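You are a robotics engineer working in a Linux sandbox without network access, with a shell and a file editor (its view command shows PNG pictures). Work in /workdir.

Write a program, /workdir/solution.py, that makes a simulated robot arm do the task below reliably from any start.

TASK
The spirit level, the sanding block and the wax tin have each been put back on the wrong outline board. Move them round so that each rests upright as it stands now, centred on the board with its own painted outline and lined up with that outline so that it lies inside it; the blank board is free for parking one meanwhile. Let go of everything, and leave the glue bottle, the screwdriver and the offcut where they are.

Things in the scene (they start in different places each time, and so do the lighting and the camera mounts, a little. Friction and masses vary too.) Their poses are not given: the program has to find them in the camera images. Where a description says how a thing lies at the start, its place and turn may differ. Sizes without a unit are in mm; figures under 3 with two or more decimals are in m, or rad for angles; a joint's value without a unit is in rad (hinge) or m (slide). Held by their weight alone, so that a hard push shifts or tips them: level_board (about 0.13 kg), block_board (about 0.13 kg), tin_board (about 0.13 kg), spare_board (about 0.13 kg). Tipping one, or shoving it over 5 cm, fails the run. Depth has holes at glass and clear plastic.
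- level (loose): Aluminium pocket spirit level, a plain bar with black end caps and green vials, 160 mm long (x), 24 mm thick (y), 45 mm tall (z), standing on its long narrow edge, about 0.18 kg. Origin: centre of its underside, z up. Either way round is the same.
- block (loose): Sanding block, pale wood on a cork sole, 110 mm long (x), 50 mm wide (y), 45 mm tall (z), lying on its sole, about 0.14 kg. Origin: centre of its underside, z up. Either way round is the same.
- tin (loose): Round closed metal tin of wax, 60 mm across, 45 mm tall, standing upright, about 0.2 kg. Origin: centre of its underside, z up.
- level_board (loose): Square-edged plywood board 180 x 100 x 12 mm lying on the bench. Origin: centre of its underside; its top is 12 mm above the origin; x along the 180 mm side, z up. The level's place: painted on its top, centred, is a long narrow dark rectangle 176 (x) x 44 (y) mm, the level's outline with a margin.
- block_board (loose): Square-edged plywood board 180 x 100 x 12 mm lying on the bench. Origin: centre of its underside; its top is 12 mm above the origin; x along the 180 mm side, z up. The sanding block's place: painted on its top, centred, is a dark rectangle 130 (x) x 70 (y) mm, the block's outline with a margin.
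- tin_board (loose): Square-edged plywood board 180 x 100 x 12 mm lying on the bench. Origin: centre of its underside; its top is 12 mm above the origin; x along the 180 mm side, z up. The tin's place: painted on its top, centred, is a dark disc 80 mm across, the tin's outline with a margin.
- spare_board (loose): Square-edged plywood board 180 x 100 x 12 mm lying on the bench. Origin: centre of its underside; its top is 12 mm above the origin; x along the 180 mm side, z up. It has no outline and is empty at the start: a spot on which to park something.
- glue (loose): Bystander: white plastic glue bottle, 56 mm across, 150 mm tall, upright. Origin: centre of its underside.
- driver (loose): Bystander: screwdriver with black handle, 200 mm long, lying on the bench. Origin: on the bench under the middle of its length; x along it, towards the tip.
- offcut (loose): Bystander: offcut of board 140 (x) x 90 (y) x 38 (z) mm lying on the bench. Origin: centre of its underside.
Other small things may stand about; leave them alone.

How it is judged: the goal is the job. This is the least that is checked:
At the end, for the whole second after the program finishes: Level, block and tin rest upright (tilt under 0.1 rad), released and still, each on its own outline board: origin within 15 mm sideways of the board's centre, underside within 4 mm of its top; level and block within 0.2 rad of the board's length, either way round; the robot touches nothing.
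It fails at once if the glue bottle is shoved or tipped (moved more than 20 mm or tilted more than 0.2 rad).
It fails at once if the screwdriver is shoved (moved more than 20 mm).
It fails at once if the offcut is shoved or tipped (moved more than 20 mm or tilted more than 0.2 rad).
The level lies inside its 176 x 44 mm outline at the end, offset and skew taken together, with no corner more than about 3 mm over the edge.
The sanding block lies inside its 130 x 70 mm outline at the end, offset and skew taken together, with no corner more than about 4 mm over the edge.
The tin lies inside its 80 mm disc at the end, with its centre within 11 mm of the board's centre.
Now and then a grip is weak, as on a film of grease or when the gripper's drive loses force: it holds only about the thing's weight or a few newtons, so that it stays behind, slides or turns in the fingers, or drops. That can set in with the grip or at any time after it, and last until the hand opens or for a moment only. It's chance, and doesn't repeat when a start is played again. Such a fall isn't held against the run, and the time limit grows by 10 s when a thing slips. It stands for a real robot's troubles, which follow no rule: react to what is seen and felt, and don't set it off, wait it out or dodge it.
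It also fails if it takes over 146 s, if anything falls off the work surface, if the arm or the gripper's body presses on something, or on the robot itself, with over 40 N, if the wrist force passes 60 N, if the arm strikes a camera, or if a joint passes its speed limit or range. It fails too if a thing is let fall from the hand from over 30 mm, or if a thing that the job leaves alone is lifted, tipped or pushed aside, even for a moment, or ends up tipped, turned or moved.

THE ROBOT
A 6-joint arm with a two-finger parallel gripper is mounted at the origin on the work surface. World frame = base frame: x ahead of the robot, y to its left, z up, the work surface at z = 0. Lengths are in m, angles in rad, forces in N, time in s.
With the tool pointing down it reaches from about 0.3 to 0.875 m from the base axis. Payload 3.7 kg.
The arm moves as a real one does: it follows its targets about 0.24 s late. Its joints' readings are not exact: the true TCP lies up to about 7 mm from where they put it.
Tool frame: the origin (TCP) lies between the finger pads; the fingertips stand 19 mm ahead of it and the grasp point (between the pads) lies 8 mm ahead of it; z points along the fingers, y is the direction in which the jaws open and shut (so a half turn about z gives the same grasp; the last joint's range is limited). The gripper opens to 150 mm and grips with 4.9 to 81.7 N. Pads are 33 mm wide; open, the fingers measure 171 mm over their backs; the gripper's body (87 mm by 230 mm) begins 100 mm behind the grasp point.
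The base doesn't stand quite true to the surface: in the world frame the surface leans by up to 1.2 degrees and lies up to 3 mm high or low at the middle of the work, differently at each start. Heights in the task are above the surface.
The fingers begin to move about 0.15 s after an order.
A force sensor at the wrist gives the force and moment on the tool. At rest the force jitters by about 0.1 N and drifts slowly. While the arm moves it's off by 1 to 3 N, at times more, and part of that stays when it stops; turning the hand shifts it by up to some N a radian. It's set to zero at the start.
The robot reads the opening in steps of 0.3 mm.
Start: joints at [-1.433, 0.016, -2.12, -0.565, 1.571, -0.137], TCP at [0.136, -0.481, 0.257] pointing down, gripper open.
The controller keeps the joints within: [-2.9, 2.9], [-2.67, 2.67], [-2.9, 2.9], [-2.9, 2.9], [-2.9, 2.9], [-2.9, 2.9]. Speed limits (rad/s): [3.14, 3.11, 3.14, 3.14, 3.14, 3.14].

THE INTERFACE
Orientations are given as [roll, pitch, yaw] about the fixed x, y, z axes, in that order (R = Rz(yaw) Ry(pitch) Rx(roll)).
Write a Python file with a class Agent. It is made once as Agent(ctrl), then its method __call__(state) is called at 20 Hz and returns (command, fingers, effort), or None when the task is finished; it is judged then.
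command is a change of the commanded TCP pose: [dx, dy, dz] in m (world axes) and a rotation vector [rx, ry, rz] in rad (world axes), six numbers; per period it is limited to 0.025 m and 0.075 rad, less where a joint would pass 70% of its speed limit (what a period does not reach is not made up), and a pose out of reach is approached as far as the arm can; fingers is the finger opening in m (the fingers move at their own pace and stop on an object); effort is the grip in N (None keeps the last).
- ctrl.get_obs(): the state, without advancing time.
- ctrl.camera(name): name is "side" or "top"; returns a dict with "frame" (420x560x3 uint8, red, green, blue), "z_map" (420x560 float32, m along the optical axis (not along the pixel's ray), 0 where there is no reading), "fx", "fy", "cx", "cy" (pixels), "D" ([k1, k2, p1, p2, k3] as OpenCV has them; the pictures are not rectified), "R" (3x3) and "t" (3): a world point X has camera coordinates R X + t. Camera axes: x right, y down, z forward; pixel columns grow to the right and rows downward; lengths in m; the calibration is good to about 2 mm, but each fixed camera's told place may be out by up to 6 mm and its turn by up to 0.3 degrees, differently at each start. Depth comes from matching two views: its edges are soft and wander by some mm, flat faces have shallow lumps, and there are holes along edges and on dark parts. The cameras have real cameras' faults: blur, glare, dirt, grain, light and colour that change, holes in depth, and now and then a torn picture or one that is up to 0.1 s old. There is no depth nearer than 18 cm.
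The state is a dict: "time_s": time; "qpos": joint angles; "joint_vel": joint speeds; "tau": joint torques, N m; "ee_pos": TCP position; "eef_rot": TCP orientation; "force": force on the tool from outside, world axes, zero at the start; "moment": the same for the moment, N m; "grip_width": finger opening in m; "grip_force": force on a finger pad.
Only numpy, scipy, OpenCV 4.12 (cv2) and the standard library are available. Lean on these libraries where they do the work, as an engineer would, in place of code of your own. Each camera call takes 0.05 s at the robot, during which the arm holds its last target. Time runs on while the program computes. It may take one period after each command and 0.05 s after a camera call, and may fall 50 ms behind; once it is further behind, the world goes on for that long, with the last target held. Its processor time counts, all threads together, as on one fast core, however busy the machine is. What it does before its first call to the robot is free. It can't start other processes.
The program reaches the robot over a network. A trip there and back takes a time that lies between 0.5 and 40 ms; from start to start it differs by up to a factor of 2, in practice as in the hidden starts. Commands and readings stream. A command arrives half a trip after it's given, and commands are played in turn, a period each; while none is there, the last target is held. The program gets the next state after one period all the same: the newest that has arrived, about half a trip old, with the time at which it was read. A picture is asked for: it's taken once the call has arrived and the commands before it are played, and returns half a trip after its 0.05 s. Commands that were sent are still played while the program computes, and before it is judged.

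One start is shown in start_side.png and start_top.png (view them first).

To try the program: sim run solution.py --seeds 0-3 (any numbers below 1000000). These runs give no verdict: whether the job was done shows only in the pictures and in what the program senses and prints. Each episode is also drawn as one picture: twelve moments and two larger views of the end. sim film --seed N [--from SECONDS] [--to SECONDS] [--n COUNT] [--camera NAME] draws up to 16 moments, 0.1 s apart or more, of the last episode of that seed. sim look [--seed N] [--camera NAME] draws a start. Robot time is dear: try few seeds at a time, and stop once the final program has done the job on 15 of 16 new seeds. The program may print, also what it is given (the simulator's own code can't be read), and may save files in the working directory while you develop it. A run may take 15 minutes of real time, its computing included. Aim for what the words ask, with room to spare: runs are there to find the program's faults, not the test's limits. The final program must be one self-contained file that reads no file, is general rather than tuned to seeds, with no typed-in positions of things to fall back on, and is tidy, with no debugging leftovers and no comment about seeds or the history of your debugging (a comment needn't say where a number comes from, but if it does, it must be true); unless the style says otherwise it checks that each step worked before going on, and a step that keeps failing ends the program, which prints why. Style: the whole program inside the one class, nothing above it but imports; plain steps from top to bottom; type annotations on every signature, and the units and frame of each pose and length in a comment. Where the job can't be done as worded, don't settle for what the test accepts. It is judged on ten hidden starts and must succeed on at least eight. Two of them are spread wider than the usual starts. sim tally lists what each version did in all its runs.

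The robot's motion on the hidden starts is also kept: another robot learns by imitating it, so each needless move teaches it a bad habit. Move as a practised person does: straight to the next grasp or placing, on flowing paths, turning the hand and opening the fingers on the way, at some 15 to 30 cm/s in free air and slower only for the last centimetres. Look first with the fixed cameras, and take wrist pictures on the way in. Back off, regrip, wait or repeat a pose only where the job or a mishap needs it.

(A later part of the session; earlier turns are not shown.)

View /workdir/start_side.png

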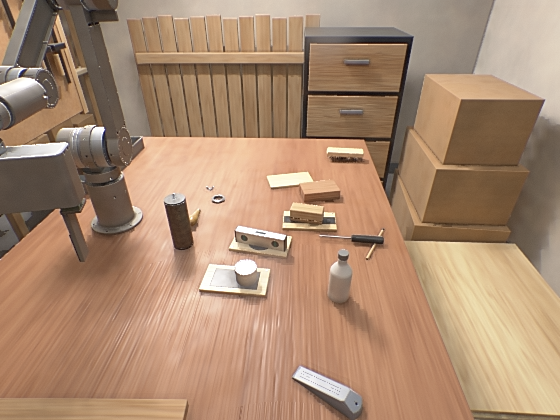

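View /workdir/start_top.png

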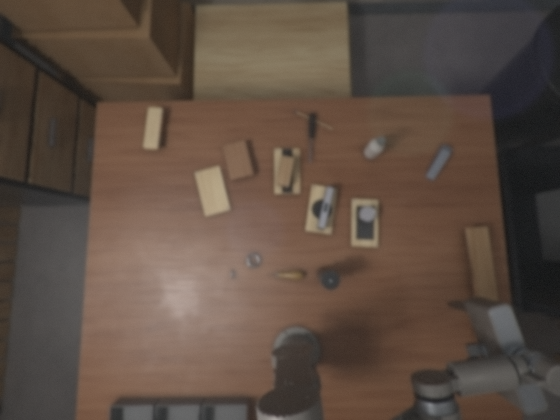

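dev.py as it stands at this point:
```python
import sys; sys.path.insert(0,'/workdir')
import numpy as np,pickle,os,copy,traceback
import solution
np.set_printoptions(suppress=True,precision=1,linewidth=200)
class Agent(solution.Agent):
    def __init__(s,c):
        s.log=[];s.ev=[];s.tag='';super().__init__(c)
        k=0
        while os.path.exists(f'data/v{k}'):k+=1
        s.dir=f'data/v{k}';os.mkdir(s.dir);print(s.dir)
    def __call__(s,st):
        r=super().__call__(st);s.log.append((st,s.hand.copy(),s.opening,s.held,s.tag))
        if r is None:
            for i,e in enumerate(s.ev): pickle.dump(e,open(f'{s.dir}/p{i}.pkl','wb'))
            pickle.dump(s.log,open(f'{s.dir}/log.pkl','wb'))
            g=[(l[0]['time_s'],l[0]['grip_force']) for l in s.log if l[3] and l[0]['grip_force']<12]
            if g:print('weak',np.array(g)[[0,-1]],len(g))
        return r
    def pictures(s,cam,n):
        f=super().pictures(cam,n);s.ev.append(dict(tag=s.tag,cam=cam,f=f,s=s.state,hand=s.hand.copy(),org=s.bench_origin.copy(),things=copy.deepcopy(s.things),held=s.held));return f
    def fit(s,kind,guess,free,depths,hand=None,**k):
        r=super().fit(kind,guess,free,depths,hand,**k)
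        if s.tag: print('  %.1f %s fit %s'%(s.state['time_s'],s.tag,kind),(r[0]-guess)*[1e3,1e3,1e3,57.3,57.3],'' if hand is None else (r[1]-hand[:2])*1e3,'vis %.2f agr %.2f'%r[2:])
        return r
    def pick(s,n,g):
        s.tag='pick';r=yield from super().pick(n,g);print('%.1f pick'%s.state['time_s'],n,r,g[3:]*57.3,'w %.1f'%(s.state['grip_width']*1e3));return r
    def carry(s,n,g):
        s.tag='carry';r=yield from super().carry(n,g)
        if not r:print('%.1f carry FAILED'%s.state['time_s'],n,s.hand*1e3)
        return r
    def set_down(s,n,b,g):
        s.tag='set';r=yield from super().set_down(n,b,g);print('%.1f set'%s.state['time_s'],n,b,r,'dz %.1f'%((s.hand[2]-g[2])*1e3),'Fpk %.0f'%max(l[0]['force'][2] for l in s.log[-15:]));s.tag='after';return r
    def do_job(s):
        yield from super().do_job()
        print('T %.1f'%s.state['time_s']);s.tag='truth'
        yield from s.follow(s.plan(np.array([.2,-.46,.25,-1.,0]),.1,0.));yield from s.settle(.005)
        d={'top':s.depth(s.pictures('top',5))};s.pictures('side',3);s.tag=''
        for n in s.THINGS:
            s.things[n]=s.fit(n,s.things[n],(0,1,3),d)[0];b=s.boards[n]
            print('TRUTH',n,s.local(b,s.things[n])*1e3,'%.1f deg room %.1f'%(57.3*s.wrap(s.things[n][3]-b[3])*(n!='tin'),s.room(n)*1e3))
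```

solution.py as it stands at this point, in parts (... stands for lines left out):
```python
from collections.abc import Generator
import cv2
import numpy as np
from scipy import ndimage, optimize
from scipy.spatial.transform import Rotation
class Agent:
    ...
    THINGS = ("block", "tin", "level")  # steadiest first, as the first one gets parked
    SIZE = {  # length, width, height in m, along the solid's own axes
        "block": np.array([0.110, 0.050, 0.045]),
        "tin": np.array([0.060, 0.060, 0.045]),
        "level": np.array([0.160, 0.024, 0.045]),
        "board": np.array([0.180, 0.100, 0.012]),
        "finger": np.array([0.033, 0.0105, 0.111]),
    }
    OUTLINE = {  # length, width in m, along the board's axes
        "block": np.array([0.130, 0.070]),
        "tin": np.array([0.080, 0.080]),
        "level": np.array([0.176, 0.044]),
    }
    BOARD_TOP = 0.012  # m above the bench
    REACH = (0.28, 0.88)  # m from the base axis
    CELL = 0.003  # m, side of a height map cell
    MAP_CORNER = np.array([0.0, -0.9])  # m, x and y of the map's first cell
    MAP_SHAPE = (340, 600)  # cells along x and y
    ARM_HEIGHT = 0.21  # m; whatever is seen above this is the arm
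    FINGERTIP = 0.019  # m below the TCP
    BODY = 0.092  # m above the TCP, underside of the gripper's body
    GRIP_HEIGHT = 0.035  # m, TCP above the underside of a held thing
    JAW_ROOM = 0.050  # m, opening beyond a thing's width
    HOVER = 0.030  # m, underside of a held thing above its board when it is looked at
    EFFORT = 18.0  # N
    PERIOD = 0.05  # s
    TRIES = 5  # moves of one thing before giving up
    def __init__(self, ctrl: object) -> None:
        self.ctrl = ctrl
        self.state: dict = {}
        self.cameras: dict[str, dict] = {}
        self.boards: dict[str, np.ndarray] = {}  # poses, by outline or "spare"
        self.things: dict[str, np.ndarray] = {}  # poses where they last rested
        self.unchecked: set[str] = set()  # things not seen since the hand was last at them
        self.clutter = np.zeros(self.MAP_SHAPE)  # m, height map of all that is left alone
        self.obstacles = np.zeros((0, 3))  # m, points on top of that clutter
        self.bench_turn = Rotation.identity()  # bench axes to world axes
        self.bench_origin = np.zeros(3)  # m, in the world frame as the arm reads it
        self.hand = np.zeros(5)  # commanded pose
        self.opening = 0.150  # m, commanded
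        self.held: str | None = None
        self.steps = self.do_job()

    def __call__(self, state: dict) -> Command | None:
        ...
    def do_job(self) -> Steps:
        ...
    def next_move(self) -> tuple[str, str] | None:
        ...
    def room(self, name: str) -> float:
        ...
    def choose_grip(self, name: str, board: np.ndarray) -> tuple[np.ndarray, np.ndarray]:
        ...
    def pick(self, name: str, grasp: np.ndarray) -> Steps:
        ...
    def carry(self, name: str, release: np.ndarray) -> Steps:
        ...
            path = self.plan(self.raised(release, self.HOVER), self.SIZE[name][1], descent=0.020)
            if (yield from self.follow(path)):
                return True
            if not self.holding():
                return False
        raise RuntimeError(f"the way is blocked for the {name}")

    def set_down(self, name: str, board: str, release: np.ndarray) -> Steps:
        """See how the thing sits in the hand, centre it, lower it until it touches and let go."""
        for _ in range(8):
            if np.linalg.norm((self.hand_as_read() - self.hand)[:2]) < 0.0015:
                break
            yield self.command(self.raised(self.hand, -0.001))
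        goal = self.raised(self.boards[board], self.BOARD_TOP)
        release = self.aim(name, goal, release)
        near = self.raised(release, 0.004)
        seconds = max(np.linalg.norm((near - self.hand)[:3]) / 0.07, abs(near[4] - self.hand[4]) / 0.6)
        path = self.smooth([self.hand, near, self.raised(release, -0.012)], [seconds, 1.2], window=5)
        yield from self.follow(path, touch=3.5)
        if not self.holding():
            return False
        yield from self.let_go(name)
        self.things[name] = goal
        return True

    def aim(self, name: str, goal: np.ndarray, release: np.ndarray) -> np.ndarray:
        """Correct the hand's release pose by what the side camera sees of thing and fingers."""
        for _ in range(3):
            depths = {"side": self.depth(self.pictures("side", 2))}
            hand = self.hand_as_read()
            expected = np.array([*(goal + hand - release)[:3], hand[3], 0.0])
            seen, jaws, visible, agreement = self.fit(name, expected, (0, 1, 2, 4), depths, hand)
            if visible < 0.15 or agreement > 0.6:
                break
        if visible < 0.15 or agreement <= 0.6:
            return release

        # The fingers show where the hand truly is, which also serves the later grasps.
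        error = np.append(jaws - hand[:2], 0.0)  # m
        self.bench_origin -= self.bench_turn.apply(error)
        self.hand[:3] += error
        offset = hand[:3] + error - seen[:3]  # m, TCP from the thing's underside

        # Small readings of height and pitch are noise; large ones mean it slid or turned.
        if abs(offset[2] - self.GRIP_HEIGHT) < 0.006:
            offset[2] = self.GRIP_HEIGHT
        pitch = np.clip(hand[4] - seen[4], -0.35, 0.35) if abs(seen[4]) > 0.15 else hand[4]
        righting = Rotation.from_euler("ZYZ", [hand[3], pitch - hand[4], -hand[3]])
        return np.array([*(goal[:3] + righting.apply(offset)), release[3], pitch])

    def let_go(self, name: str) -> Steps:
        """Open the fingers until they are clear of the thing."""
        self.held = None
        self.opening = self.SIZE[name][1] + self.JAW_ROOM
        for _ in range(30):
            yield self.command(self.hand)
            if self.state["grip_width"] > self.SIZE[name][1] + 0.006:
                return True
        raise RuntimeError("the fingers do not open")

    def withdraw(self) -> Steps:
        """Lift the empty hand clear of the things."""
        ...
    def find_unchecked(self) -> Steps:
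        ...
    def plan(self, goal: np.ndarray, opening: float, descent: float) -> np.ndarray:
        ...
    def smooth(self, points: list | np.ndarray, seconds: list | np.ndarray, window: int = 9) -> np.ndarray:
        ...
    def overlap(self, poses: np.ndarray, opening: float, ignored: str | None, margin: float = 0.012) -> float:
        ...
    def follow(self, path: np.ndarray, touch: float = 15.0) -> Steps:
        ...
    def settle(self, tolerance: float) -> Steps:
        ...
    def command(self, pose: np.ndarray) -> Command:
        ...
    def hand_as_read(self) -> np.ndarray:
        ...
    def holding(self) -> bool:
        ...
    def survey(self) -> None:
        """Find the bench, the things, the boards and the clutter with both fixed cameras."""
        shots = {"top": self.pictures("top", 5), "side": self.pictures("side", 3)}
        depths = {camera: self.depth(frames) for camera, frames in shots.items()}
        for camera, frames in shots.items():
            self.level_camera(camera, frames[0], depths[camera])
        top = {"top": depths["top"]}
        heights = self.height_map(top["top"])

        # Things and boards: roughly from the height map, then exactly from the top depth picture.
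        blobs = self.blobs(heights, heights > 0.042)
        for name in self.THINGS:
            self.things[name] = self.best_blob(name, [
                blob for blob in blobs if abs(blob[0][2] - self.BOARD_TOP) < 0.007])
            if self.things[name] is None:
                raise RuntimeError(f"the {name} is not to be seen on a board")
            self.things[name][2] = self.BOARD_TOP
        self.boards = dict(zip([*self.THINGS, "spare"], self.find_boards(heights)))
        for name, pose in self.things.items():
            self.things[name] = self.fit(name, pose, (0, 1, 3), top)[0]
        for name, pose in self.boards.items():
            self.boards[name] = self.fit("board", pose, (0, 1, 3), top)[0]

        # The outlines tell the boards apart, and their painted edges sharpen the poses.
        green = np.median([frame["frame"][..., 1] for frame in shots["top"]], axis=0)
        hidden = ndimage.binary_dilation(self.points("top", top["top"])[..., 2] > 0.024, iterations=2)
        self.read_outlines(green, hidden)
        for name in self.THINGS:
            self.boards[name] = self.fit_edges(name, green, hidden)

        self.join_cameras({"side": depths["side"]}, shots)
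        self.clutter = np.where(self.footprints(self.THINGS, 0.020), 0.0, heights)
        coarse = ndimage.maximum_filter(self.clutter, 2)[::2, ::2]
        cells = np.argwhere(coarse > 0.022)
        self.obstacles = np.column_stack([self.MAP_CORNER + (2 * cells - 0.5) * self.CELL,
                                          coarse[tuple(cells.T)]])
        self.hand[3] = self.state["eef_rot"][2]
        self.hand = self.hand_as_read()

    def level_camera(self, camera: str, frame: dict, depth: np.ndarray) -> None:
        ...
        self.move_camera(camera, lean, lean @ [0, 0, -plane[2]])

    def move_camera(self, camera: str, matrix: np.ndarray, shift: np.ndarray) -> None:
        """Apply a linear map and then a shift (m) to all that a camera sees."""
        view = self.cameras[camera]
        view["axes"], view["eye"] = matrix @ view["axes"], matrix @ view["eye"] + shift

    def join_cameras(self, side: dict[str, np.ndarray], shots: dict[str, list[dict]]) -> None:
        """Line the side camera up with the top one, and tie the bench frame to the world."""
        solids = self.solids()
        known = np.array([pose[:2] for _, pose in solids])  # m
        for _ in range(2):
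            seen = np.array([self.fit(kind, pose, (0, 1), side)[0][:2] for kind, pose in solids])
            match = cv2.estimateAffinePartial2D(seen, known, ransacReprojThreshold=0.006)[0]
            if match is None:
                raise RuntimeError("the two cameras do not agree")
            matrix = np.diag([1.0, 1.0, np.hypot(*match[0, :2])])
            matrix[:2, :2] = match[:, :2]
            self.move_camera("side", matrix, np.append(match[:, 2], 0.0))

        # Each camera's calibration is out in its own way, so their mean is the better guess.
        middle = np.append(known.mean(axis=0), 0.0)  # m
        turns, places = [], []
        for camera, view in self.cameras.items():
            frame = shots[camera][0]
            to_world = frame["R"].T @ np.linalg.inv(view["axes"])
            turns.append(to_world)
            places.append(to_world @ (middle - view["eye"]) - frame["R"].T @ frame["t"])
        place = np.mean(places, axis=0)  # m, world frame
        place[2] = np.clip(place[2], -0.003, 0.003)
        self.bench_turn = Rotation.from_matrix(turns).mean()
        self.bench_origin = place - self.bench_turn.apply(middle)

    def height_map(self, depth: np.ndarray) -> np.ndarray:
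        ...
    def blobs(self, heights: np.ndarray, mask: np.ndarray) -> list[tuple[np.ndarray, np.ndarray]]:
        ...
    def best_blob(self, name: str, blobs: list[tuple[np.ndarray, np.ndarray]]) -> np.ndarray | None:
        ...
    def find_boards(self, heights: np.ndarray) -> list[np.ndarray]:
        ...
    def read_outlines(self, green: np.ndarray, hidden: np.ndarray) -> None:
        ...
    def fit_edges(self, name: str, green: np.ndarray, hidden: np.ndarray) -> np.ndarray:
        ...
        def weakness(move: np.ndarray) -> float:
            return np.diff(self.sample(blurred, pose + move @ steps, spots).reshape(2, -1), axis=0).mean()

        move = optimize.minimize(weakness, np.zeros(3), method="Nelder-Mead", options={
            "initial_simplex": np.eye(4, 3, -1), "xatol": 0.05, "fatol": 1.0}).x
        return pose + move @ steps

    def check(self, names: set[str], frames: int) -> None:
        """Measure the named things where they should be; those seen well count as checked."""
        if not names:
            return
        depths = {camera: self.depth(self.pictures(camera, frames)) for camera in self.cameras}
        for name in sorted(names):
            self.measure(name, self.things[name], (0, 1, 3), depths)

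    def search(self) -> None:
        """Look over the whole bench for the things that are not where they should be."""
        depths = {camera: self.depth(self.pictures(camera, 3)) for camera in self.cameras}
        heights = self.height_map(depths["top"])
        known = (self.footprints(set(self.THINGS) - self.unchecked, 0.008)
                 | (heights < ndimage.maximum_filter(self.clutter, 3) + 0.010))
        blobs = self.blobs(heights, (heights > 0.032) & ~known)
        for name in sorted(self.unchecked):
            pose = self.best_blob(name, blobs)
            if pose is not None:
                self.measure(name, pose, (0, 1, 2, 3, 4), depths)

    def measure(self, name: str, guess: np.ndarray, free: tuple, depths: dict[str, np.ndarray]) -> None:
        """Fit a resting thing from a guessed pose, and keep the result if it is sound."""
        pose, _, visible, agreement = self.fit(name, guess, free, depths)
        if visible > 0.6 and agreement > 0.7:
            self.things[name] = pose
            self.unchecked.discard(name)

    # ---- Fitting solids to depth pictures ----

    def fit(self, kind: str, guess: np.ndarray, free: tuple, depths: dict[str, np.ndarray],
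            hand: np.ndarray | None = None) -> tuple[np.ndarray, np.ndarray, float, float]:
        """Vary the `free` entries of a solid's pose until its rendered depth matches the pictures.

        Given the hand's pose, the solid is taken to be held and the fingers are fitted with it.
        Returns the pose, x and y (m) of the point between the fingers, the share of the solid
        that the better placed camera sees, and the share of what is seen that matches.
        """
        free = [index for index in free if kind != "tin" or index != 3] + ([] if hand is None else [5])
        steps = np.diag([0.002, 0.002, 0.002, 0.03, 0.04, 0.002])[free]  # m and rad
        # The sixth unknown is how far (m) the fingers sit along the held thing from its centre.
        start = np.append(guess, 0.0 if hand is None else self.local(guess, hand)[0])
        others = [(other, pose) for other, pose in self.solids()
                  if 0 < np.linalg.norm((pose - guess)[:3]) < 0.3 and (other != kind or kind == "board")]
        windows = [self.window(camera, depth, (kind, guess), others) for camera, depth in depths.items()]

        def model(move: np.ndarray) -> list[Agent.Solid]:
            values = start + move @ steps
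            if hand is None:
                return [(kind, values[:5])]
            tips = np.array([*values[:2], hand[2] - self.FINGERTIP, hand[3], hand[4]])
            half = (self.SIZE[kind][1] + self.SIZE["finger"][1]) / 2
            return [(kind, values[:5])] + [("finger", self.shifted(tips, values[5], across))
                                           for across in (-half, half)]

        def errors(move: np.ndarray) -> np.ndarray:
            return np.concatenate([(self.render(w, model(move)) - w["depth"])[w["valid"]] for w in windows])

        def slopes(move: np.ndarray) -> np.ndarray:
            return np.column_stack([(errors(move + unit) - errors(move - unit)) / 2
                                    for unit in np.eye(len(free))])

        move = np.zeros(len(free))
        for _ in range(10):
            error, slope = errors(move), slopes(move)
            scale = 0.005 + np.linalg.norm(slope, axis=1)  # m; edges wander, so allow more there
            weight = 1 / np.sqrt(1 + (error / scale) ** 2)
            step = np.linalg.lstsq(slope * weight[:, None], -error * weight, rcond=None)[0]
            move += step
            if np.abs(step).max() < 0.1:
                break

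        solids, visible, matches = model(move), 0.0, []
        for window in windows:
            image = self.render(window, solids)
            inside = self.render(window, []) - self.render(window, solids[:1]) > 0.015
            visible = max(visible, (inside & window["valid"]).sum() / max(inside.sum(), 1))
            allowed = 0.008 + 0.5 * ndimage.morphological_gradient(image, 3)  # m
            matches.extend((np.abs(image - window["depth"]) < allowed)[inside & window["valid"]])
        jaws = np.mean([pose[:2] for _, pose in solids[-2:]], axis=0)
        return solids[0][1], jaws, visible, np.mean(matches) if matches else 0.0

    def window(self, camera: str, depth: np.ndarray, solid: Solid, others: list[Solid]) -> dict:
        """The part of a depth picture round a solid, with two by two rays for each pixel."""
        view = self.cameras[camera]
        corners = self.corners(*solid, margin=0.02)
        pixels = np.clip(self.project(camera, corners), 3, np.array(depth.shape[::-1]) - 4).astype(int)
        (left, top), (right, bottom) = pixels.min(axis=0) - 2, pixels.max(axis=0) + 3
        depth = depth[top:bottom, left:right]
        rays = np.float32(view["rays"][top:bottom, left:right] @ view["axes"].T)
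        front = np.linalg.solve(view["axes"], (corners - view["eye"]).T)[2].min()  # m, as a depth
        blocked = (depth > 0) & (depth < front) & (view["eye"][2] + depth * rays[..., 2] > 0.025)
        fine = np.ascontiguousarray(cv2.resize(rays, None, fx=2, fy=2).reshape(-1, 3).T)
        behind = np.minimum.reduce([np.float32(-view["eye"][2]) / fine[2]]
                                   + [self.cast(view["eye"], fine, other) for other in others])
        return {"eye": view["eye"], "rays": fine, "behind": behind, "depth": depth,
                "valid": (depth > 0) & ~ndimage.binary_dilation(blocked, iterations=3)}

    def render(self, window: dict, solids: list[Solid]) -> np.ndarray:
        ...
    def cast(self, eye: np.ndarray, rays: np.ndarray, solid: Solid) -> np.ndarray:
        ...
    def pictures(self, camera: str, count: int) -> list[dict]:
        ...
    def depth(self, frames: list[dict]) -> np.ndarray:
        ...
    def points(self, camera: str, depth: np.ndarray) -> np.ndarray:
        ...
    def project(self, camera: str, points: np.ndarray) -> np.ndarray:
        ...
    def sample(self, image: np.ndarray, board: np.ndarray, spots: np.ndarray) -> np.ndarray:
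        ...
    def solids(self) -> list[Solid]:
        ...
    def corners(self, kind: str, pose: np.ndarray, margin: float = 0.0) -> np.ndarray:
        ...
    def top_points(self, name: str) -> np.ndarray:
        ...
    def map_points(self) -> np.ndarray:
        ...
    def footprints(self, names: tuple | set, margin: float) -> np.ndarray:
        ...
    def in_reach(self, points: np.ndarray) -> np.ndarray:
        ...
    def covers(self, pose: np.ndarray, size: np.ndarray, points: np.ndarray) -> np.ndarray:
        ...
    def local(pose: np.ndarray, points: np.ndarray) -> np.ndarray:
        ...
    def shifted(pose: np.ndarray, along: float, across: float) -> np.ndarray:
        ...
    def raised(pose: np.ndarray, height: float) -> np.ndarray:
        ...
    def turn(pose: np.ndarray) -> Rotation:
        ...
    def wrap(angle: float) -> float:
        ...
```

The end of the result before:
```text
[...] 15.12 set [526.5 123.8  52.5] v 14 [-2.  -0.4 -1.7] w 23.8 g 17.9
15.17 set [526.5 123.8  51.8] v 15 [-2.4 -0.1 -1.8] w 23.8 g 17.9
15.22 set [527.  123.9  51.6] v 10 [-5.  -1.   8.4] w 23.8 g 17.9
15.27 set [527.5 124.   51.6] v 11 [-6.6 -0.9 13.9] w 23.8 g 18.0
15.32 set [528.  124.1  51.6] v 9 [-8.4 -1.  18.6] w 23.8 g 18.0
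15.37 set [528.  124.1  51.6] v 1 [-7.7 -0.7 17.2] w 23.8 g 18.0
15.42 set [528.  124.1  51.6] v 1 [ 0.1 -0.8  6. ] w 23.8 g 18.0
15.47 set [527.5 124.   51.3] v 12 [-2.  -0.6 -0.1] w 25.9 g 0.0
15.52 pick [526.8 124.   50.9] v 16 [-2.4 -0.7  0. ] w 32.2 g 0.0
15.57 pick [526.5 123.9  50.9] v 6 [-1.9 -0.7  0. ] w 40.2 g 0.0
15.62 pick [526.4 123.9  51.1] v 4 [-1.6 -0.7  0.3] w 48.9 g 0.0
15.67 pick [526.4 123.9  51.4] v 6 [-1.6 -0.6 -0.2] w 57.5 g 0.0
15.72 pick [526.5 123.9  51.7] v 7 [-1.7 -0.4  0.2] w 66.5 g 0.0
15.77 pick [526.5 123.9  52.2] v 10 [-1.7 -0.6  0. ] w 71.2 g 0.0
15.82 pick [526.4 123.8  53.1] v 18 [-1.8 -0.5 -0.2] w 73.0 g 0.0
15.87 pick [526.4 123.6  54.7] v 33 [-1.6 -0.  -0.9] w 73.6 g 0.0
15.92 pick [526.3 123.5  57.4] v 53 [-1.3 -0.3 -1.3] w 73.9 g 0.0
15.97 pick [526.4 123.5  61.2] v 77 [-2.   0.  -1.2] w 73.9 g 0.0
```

```bash
cd /workdir; python3 - <<'E'
s=open('solution.py').read()
def sub(a,b,new):
    global s
    i=s.index(a);j=s.index(b,i);s=s[:i]+new+s[j:]
def rep(a,b):
    global s
    assert s.count(a)==1,(a,s.count(a));s=s.replace(a,b)
sub("    def set_down(","    def let_go(",'''    def set_down(self, name: str, board: str, release: np.ndarray) -> Steps:
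        """See how the thing sits in the hand, centre it, lower it until it touches and let go."""
        for _ in range(5):
            yield self.command(self.raised(self.hand, -0.002))
        goal = self.raised(self.boards[board], self.BOARD_TOP)
        release = self.aim(name, goal, release)
        near = self.raised(release, 0.005)
        seconds = max(np.linalg.norm((near - self.hand)[:3]) / 0.06, abs(near[4] - self.hand[4]) / 0.6)
        path = self.smooth([self.hand, near, self.raised(release, -0.012)], [seconds, 1.4], window=1)
        yield from self.follow(path, touch=3.5)
        if not self.holding():
            return False
        yield from self.let_go(name)
        self.things[name] = goal
        return True

    def aim(self, name: str, goal: np.ndarray, release: np.ndarray) -> np.ndarray:
        """Correct the hand's release pose by what the side camera sees of thing and fingers."""
        for frames in (2, 3):
            before = self.hand_as_read()
            depth = self.depth(self.pictures("side", frames))
            hand = (before + self.hand_as_read()) / 2
            expected = np.array([*(goal + hand - release)[:3], hand[3], 0.0])
            seen, jaws, visible, match = self.fit(name, expected, (0, 1, 2, 4), "side", depth, hand)
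            if abs(seen[4]) * self.SIZE[name][0] / 2 < 0.008:  # too little pitch to tell from noise
                seen[4] = 0.0
                seen, jaws, visible, match = self.fit(name, seen, (0, 1, 2), "side", depth, hand)
            if visible < 0.3:
                return release
            if match > 0.7:
                break
        else:
            return release

        # The fingers show where the hand truly is; the running mean also serves later grasps.
        self.sightings += 1
        error = np.append(jaws - hand[:2], 0.0) / (self.sightings + 0.5)  # m
        self.bench_origin -= self.bench_turn.apply(error)
        self.hand[:3] += error
        expected = self.shifted(expected, 0.0, self.local(hand, hand[:3] + error)[1])

        # A small surprise is mostly the camera's noise; a large one means the thing has slid.
        surprise = (seen - expected)[:3]  # m
        trust = np.clip(np.abs(surprise) / [0.012, 0.012, 0.005], 0.35, 1.0)
        offset = hand[:3] + error - expected[:3] - trust * surprise  # m, TCP from the underside
        pitch = np.clip(hand[4] - seen[4], -0.35, 0.35)
        righting = Rotation.from_euler("ZYZ", [hand[3], pitch - hand[4], -hand[3]])
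        return np.array([*(goal[:3] + righting.apply(offset)), release[3], pitch])

''')
rep("""        self.hand = np.zeros(5)  # commanded pose
""","""        self.sightings = 0  # looks at the fingers that have refined that origin
        self.hand = np.zeros(5)  # commanded pose
""")
rep("""        top = {"top": depths["top"]}
        heights = self.height_map(top["top"])
""","""        heights = self.height_map(depths["top"])
""")
rep("self.fit(name, pose, (0, 1, 3), top)[0]",'self.fit(name, pose, (0, 1, 3), "top", depths["top"])[0]')
rep("""self.fit("board", pose, (0, 1, 3), top)[0]""",'self.fit("board", pose, (0, 1, 3), "top", depths["top"])[0]')
rep("""self.points("top", top["top"])""","""self.points("top", depths["top"])""")
rep("""self.join_cameras({"side": depths["side"]}, shots)""","""self.join_cameras(depths["side"], shots)""")
rep("side: dict[str, np.ndarray], shots","side: np.ndarray, shots")
rep("(0, 1), side)[0]",'(0, 1), "side", side)[0]')
sub("    def check(","    def window(",'''    def check(self, names: set[str], frames: int) -> None:
        """Measure things where they should be: from the top, or from the side if hidden there."""
        for camera in ("top", "side"):
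            if pending := sorted(names & self.unchecked):
                depth = self.depth(self.pictures(camera, frames))
                for name in pending:
                    self.measure(name, self.things[name], (0, 1, 3), camera, depth)

    def search(self) -> None:
        """Look over the whole bench for the things that are not where they should be."""
        depth = self.depth(self.pictures("top", 3))
        heights = self.height_map(depth)
        known = (self.footprints(set(self.THINGS) - self.unchecked, 0.008)
                 | (heights < ndimage.maximum_filter(self.clutter, 3) + 0.010))
        blobs = self.blobs(heights, (heights > 0.032) & ~known)
        for name in sorted(self.unchecked):
            pose = self.best_blob(name, blobs)
            if pose is not None:
                self.measure(name, pose, (0, 1, 2, 3, 4), "top", depth)

    def measure(self, name: str, guess: np.ndarray, free: tuple, camera: str, depth: np.ndarray) -> None:
        """Fit a resting thing from a guessed pose, and keep the result if it is sound."""
        pose, _, visible, match = self.fit(name, guess, free, camera, depth)
        if visible > 0.6 and match > 0.8:
            self.things[name] = pose
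            self.unchecked.discard(name)

    # ---- Fitting solids to depth pictures ----

    def fit(self, kind: str, guess: np.ndarray, free: tuple, camera: str, depth: np.ndarray,
            hand: np.ndarray | None = None) -> tuple[np.ndarray, np.ndarray, float, float]:
        """Vary the `free` entries of a solid's pose until its rendered depth matches a picture.

        Given the hand's pose, the solid is taken to be held and the fingers are fitted with it.
        Returns the pose, x and y (m) of the point between the fingers, the share of the solid
        that is in view, and the share of that which matches.
        """
        free = [index for index in free if kind != "tin" or index != 3] + ([] if hand is None else [5])
        steps = np.diag([0.002, 0.002, 0.002, 0.03, 0.04, 0.002])[free]  # m and rad
        # The sixth unknown is how far (m) the fingers sit along the held thing from its centre.
        start = np.append(guess, 0.0 if hand is None else self.local(guess, hand)[0])
        others = [(other, pose) for other, pose in self.solids()
                  if 0 < np.linalg.norm((pose - guess)[:3]) < 0.3 and (other != kind or kind == "board")]
        window = self.window(camera, depth, (kind, guess), others)

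        def model(move: np.ndarray) -> list[Agent.Solid]:
            values = start + move @ steps
            if hand is None:
                return [(kind, values[:5])]
            tips = np.array([*values[:2], hand[2] - self.FINGERTIP, hand[3], hand[4]])
            half = (self.SIZE[kind][1] + self.SIZE["finger"][1]) / 2
            return [(kind, values[:5])] + [("finger", self.shifted(tips, values[5], across))
                                           for across in (-half, half)]

        def errors(move: np.ndarray) -> np.ndarray:
            return (self.render(window, model(move)) - window["depth"])[window["valid"]]

        move = np.zeros(len(free))
        for _ in range(10):
            error = errors(move)
            slope = np.column_stack([(errors(move + unit) - errors(move - unit)) / 2
                                     for unit in np.eye(len(free))])
            scale = 0.005 + np.linalg.norm(slope, axis=1)  # m; edges wander, so allow more there
            weight = 1 / np.sqrt(1 + (error / scale) ** 2)
            step = np.linalg.lstsq(slope * weight[:, None], -error * weight, rcond=None)[0]
            move += step
            if np.abs(step).max() < 0.1:
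                break

        solids = model(move)
        image = self.render(window, solids)
        inside = self.render(window, []) - self.render(window, solids[:1]) > 0.015
        shown = inside & window["valid"]
        good = np.abs(image - window["depth"]) < 0.008 + 0.5 * ndimage.morphological_gradient(image, 3)
        jaws = np.mean([pose[:2] for _, pose in solids[-2:]], axis=0)
        return (solids[0][1], jaws, shown.sum() / max(inside.sum(), 1),
                (good & shown).sum() / max(shown.sum(), 1))

''')
open('solution.py','w').write(s)
s=open('dev.py').read()
rep("""def fit(s,kind,guess,free,depths,hand=None,**k):
        r=super().fit(kind,guess,free,depths,hand,**k)
        if s.tag: print('  %.1f %s fit %s'%(s.state['time_s'],s.tag,kind)""","""def fit(s,kind,guess,free,cam,depth,hand=None):
        r=super().fit(kind,guess,free,cam,depth,hand)
        if s.tag: print('  %.1f %s %s %s'%(s.state['time_s'],s.tag,cam,kind)""")
rep("d={'top':s.depth(s.pictures('top',5))}","d=s.depth(s.pictures('top',5))");rep("(0,1,3),d)","(0,1,3),'top',d)")
open('dev.py','w').write(s)
E
sim run dev.py --seeds 3-8
```

```text
seed 3: ran (41.13 s, 0.66 s of it while the program computed)
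  peaks (forces smoothed over 0.04 s; joint_speed as a share of its limit): {'wrist_N': 17.34, 'joint_speed': 0.26}
  printed:
    data/v4
    5.3 pick block True [8.9 0. ] w 50.4
      7.5 set side block [-0.8 -2.  -3.7  0.   0.4] [ 7.4 -0. ] vis 0.91 agr 0.99
      7.5 set side block [-0.1  1.5 -0.7  0.   0. ] [7.1 1.4] vis 0.91 agr 1.00
    8.8 set block spare True dz 1.8 Fpk 16
      14.2 pick top block [ 3.7 -4.6  0.   0.5  0. ]  vis 0.98 agr 0.99
    14.6 pick level True [12.2  0. ] w 24.1
      18.1 set side level [ 8.3 -5.4 -2.2  0.  -1.7] [-0.5 -5.8] vis 0.90 agr 0.99
      18.1 set side level [-0.2 -1.6  0.9  0.   0. ] [-0.4 -7.4] vis 0.90 agr 0.98
    19.2 set level level True dz 3.9 Fpk 16
      21.9 pick top level [ 2.2 -2.4  0.  -0.7  0. ]  vis 0.95 agr 0.99
    22.3 pick tin True [2.9 0. ] w 59.9
      24.5 set side tin [-4.8 -1.2  1.   0.   2.3] [-4.5 -1.2] vis 0.55 agr 1.00
      24.5 set side tin [ 1.1  0.3 -0.4  0.   0. ] [-4.6 -0.9] vis 0.56 agr 1.00
    25.8 set tin tin True dz -0.3 Fpk 12
      30.3 pick top tin [ 0.1 -4.2  0.   0.   0. ]  vis 0.93 agr 0.98
    30.7 pick block True [13.8  0. ] w 50.1
      34.1 set side block [-5.3 -1.1  0.1  0.   1.1] [ 0.2 -2.5] vis 0.91 agr 0.98
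      34.1 set side block [ 0.4  0.4 -0.7  0.   0. ] [ 0.2 -2.1] vis 0.92 agr 0.98
    35.5 set block block True dz -1.0 Fpk 17
      36.6 after top block [-138.2   12.     0.    10.6    0. ]  vis 0.00 agr 0.00
      36.7 after side block [-0.8 -4.8  0.  -0.2  0. ]  vis 0.92 agr 1.00
    Done; room inside the outlines: block 4.9 mm, tin 5.8 mm, level 5.8 mm
    T 36.7
    TRUTH block [-1.  -3.5] 1.1 deg room 5.5
    TRUTH tin [-0.6 -5.3] 0.0 deg room 4.7
    TRUTH level [ 1.6 -2.2] -0.4 deg room 6.3
seed 4: ran (40.94 s, 0.66 s of it while the program computed)
  peaks (forces smoothed over 0.04 s; joint_speed as a share of its limit): {'wrist_N': 12.38, 'joint_speed': 0.3}
  printed:
    data/v3
    6.2 pick block True [-23.4   0. ] w 50.1
      8.4 set side block [-9.  -3.2 -4.7  0.   1.1] [-1.5 -2.8] vis 0.87 agr 0.99
      8.4 set side block [ 0.7 -1.2  0.8  0.   0. ] [-1.9 -4.1] vis 0.87 agr 1.00
    9.8 set block spare True dz 1.6 Fpk 14
      14.3 pick top block [-0.1 -2.8  0.   0.7  0. ]  vis 0.99 agr 0.99
    14.7 pick level True [9. 0.] w 24.1
      18.8 set side level [ 8.3 -5.2  2.6  0.  -1.5] [ 2.1 -3.2] vis 0.85 agr 1.00
      18.8 set side level [0.8 0.1 0.2 0.  0. ] [ 1.6 -2.7] vis 0.85 agr 1.00
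    20.1 set level level True dz -0.6 Fpk 11
      23.2 pick top level [ 2.5 -1.4  0.  -1.3  0. ]  vis 0.94 agr 0.98
    23.6 pick tin True [-17.4   0. ] w 59.6
      26.1 set side tin [-11.7  -0.1  -0.6   0.    6.9] [-6.3 -1.8] vis 0.77 agr 1.00
      26.1 set side tin [ 2.2 -0.5 -0.5  0.   0. ] [-6.2 -1.7] vis 0.76 agr 1.00
    27.4 set tin tin True dz 0.7 Fpk 10
      31.0 pick top tin [ 4.5 -2.1  0.   0.   0. ]  vis 0.92 agr 0.98
    31.4 pick block True [3.9 0. ] w 50.1
      33.5 set side block [-1.8 -1.1 -0.1  0.  -0.8] [ 0.8 -1.8] vis 0.92 agr 0.98
      33.5 set side block [-0.2  1.  -0.1  0.   0. ] [ 1.3 -1. ] vis 0.92 agr 0.97
    34.9 set block block True dz -1.4 Fpk 2
      36.0 after top block [0. 0. 0. 0. 0.]  vis 0.00 agr 0.00
      36.1 after side block [-0.9 -1.8  0.  -0.5  0. ]  vis 0.92 agr 1.00
    Done; room inside the outlines: block 7.5 mm, tin 5.1 mm, level 5.0 mm
    T 36.1
    TRUTH block [0.5 1.3] -0.4 deg room 8.3
    TRUTH tin [ 4.6 -1.4] 0.0 deg room 5.2
    TRUTH level [ 2.1 -0.5] -1.9 deg room 5.6
seed 5: ran (34.58 s, 0.59 s of it while the program computed)
  peaks (forces smoothed over 0.04 s; joint_speed as a share of its limit): {'wrist_N': 32.15, 'joint_speed': 0.28}
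  printed:
    data/v5
    3.7 pick block True [-19.6   0. ] w 50.1
      6.0 set side block [-1.9 -2.5  1.3  0.  -0.5] [-5.1 -2.9] vis 0.83 agr 1.00
      6.0 set side block [-0.1 -0.3 -0.1  0.   0. ] [-4.9 -3.2] vis 0.83 agr 1.00
    7.3 set block spare True dz -0.5 Fpk 11
      10.9 pick top block [-0.2 -1.5  0.  -0.2  0. ]  vis 0.97 agr 0.98
    11.3 pick level True [-16.1   0. ] w 23.8
      14.5 set side level [-6.1  2.5 -0.7  0.   2.8] [0.7 1.4] vis 0.80 agr 1.00
      14.5 set side level [ 0.8  0.3 -2.2  0.   0. ] [0.6 1.9] vis 0.82 agr 0.99
    15.8 set level level True dz 2.2 Fpk 20
      18.3 pick top level [-1.1 -1.2  0.  -0.6  0. ]  vis 0.94 agr 1.00
    18.7 pick tin True [-9.  0.] w 59.6
      20.8 set side tin [ 2.  -6.8 14.5  0.   2.4] [ 2.5 -6.9] vis 0.83 agr 0.98
      20.8 set side tin [ 1.2 -0.2  0.   0.   0. ] [ 1.9 -6.8] vis 0.91 agr 0.97
    21.8 set tin tin True dz -0.4 Fpk 33
      24.6 pick top tin [5.8 2.6 0.  0.  0. ]  vis 0.98 agr 1.00
    25.0 pick block True [7.4 0. ] w 50.1
      27.1 set side block [ 1.5  2.3 -4.1  0.   1.2] [1.9 2.1] vis 0.98 agr 0.99
      27.1 set side block [ 0.4 -0.8  0.3  0.   0. ] [1.8 1.5] vis 0.98 agr 1.00
    28.4 set block block True dz 0.9 Fpk 17
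      29.5 after top block [0. 0. 0. 0. 0.]  vis 0.00 agr 0.00
      29.6 after side block [ 2.5  0.9  0.  -3.6  0. ]  vis 0.94 agr 1.00
    Done; room inside the outlines: block 5.0 mm, tin 3.7 mm, level 7.0 mm
    T 29.6
    TRUTH block [2.9 1.1] -2.9 deg room 5.9
    TRUTH tin [6.  3.5] 0.0 deg room 3.0
    TRUTH level [-1.3 -2.2] -0.1 deg room 6.7
seed 6: ran (46.26 s, 0.42 s of it while the program computed)
  peaks (forces smoothed over 0.04 s; joint_speed as a share of its limit): {'wrist_N': 40.07, 'joint_speed': 0.22}
  printed:
    data/v6
    4.6 pick block True [1.5 0. ] w 50.1
      7.8 set side block [ 1.1 -0.9 -2.1  0.   2.1] [ 1.4 -0.8] vis 0.93 agr 1.00
      7.8 set side block [ 0.6  1.8 -0.5  0.   0. ] [1.2 0.6] vis 0.93 agr 1.00
    9.0 set block spare True dz 2.7 Fpk 11
      14.1 pick top block [ 6.  -0.8  0.  -1.5  0. ]  vis 0.96 agr 0.99
    14.5 pick level True [4.9 0. ] w 23.8
      17.2 set side level [ 3.8 -3.4  0.4  0.  -0.7] [-3.4 -2.8] vis 0.93 agr 1.00
      17.2 set side level [-0.4 -0.2  0.4  0.   0. ] [-3.2 -3.1] vis 0.92 agr 0.99
    18.4 set level level True dz 1.0 Fpk 12
      20.9 pick top level [ 2.6 -2.   0.  -0.6  0. ]  vis 0.89 agr 1.00
    21.3 pick tin True [-4.7  0. ] w 59.6
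      24.9 set side tin [-7.6  0.4  0.1  0.   0.2] [-2.7  0. ] vis 0.74 agr 1.00
      24.9 set side tin [-0.   0.  -0.1  0.   0. ] [-2.6  0.1] vis 0.74 agr 1.00
    26.3 set tin tin True dz -0.2 Fpk 14
      30.8 pick top tin [ 1.8 -1.8  0.   0.   0. ]  vis 0.96 agr 1.00
    31.2 pick block True [23.  0.] w 50.1
    31.9 carry FAILED block [503.4 363.6  97.8 294.    0. ]
    No proper hold on the block at 31.9 s; finding it
      32.7 carry top block [-0.1 -7.2  0.  -1.3  0. ]  vis 0.28 agr 1.00
      32.8 carry side block [ -3.  -10.1   0.   -4.9   0. ]  vis 0.96 agr 1.00
    33.7 pick block False [18.1  0. ] w 62.0
    No proper hold on the block at 33.7 s; finding it
      34.6 pick top block [12.5 -9.2  0.   2.   0. ]  vis 0.40 agr 1.00
      34.7 pick side block [ 8.4 -7.4  0.   1.5  0. ]  vis 0.93 agr 1.00
    36.3 pick block True [19.6  0. ] w 50.4
      38.3 set side block [ 0.1 -2.4 -1.   0.   0.8] [ 2.4 -2.7] vis 0.92 agr 1.00
      38.3 set side block [ 0.2  0.  -0.1  0.   0. ] [ 2.3 -2.6] vis 0.92 agr 1.00
    39.6 set block block True dz 0.5 Fpk 11
      40.6 after top block [1.2 1.7 0.  2.  0. ]  vis 0.19 agr 1.00
      40.8 after side block [ 0.1 -3.2  0.  -2.2  0. ]  vis 0.95 agr 0.99
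    Done; room inside the outlines: block 4.7 mm, tin 7.5 mm, level 5.2 mm
    T 40.8
    TRUTH block [ 2.  -1.6] 1.1 deg room 7.3
    TRUTH tin [ 1.7 -2.7] 0.0 deg room 6.8
    TRUTH level [ 5.1 -2.8] -1.0 deg room 2.7
    weak [[31.5 11. ]
     [31.8 10. ]] 8
seed 7: ran (48.74 s, 0.66 s of it while the program computed)
  peaks (forces smoothed over 0.04 s; joint_speed as a share of its limit): {'wrist_N': 15.1, 'joint_speed': 0.24}
  printed:
    data/v7
    4.2 pick block True [-10.4   0. ] w 50.1
      6.1 set side block [-1.2 -6.7  0.2  0.   1.4] [-4.7 -6.2] vis 0.80 agr 1.00
      6.1 set side block [ 0.6  0.3 -1.   0.   0. ] [-4.6 -5.8] vis 0.82 agr 1.00
    7.4 set block spare True dz 0.4 Fpk 15
      11.9 pick top block [-3.  -2.   0.   1.2  0. ]  vis 0.98 agr 0.99
    12.3 pick level True [-15.9   0. ] w 24.1
      15.4 set side level [-3.2 -2.   2.4  0.   0.8] [-0.7 -2.5] vis 0.91 agr 0.98
      15.4 set side level [ 0.1  0.  -0.2  0.   0. ] [-0.6 -2.5] vis 0.91 agr 0.99
    16.5 set level level True dz 1.1 Fpk 14
      18.9 pick top level [-3.9 -1.8  0.  -1.7  0. ]  vis 0.92 agr 1.00
    19.3 pick tin True [-10.5   0. ] w 59.6
      21.3 set side tin [-0.6 -1.3  4.4  0.   3.8] [ 2.5 -1.8] vis 0.90 agr 1.00
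      21.3 set side tin [  2.3 -10.9   5.4   0.    0. ] [  2.3 -12.2] vis 0.91 agr 0.68
      21.5 set side tin [-5.5 -3.8  7.   0.  10.5] [ 1.2 -5. ] vis 0.90 agr 0.99
      21.5 set side tin [ 4.8 -0.7 -2.9  0.   0. ] [ 1.1 -4.8] vis 0.93 agr 0.98
    22.6 set tin tin True dz 1.0 Fpk 12
      26.2 pick top tin [2.6 1.5 0.  0.  0. ]  vis 1.00 agr 0.99
    26.6 pick block True [-6.8  0. ] w 50.4
      29.7 set side block [ 5.4  0.6 -2.4  0.  -1.1] [-0.7 -0.8] vis 0.95 agr 0.98
      29.7 set side block [-0.4 -0.5  0.3  0.   0. ] [-0.7 -1.2] vis 0.95 agr 0.98
    31.0 set block block True dz -0.1 Fpk 9
      32.1 after top block [ 1.5 -0.   0.  -2.1  0. ]  vis 0.26 agr 1.00
      32.2 after side block [ 4.3 -5.6  0.  -4.   0. ]  vis 0.98 agr 0.90
    33.8 pick block True [9. 0.] w 50.1
      35.1 set side block [ 0.3  1.8 -3.2  0.  -1.7] [0.2 1.8] vis 0.96 agr 0.98
      35.1 set side block [-0.7 -0.6  0.1  0.   0. ] [0.2 1.3] vis 0.94 agr 0.98
    36.4 set block block True dz 0.7 Fpk 10
      37.5 after top block [-1.3 -2.1  0.  -2.4  0. ]  vis 0.28 agr 1.00
      37.6 after side block [-1.  -6.   0.  -4.6  0. ]  vis 0.96 agr 0.97
    39.1 pick block True [8.4 0. ] w 50.7
      40.5 set side block [ 2.4  3.  -4.8  0.  -3.6] [-0.1  2.5] vis 0.94 agr 0.96
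      40.5 set side block [-0.9 -0.7  0.1  0.   0. ] [-0.  2.] vis 0.92 agr 0.97
    42.0 set block block True dz 0.7 Fpk 11
      43.0 after top block [-0.8 -2.9  0.   0.5  0. ]  vis 0.29 agr 0.98
      43.2 after side block [ 0.5 -5.1  0.   0.9  0. ]  vis 0.97 agr 0.98
    Done; room inside the outlines: block 4.1 mm, tin 7.0 mm, level 4.2 mm
    T 43.2
    TRUTH block [-3.1 -3.5] 2.3 deg room 4.4
    TRUTH tin [1.7 3.1] 0.0 deg room 6.5
    TRUTH level [-2.6 -2.6] -0.2 deg room 5.3
seed 8: ran (39.39 s, 0.46 s of it while the program computed)
  peaks (forces smoothed over 0.04 s; joint_speed as a share of its limit): {'wrist_N': 19.89, 'joint_speed': 0.27}
  printed:
    data/v8
    4.0 pick block True [11.6  0. ] w 50.1
      7.3 set side block [ 6.8 -6.3 -0.8  0.  -1.7] [ 0.6 -6.7] vis 0.81 agr 0.99
      7.3 set side block [-0.5 -1.  -0.1  0.   0. ] [ 3.  -7.5] vis 0.84 agr 0.99
    8.5 set block spare True dz 1.4 Fpk 14
      13.6 pick top block [ 6.3 -2.1  0.   1.3  0. ]  vis 0.97 agr 0.99
    14.0 pick level True [-17.7   0. ] w 23.8
      15.9 set side level [-1.5 -4.   0.4  0.   0.6] [-3.1 -4.4] vis 0.87 agr 0.99
      15.9 set side level [ 0.1  0.2 -0.2  0.   0. ] [-3.2 -4.2] vis 0.87 agr 0.99
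    17.1 set level level True dz 1.4 Fpk 21
      19.5 pick top level [ 1.  -2.8  0.  -0.3  0. ]  vis 0.95 agr 1.00
    19.9 pick tin True [11.4  0. ] w 59.6
      22.8 set side tin [-3.9  3.6 -1.   0.  -2.5] [-3.5  3.7] vis 0.52 agr 0.95
      22.8 set side tin [-1.3 -0.  -0.6  0.   0. ] [-3.5  3.9] vis 0.49 agr 0.95
    24.2 set tin tin True dz 0.6 Fpk 15
      28.3 pick top tin [-0.1 -6.4  0.   0.   0. ]  vis 0.95 agr 0.99
    28.7 pick block True [5.6 0. ] w 50.1
      31.6 set side block [-7.3 -2.7 -3.4  0.   4.5] [-1.1 -3.2] vis 0.91 agr 0.99
      31.6 set side block [2.2 0.1 0.6 0.  0. ] [-2.  -2.8] vis 0.91 agr 0.98
    32.9 set block block True dz 0.6 Fpk 10
      34.0 after top block [0. 0. 0. 0. 0.]  vis 0.00 agr 0.00
      34.1 after side block [-0.9 -6.9  0.   0.5  0. ]  vis 0.96 agr 0.99
    Done; room inside the outlines: block 2.6 mm, tin 3.6 mm, level 6.6 mm
    T 34.1
    TRUTH block [-0.4 -5.2] 0.1 deg room 4.6
    TRUTH tin [ 1.  -6.3] 0.0 deg room 3.7
    TRUTH level [ 0.8 -2.7] -0.4 deg room 6.7
seed 3 drawn, picture: /workdir/pics/film_23_3.png
seed 4 drawn, picture: /workdir/pics/film_23_4.png
seed 5 drawn, picture: /workdir/pics/film_23_5.png
seed 6 drawn, picture: /workdir/pics/film_23_6.png
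seed 7 drawn, picture: /workdir/pics/film_23_7.png
seed 8 drawn, picture: /workdir/pics/film_23_8.png
6 run
```

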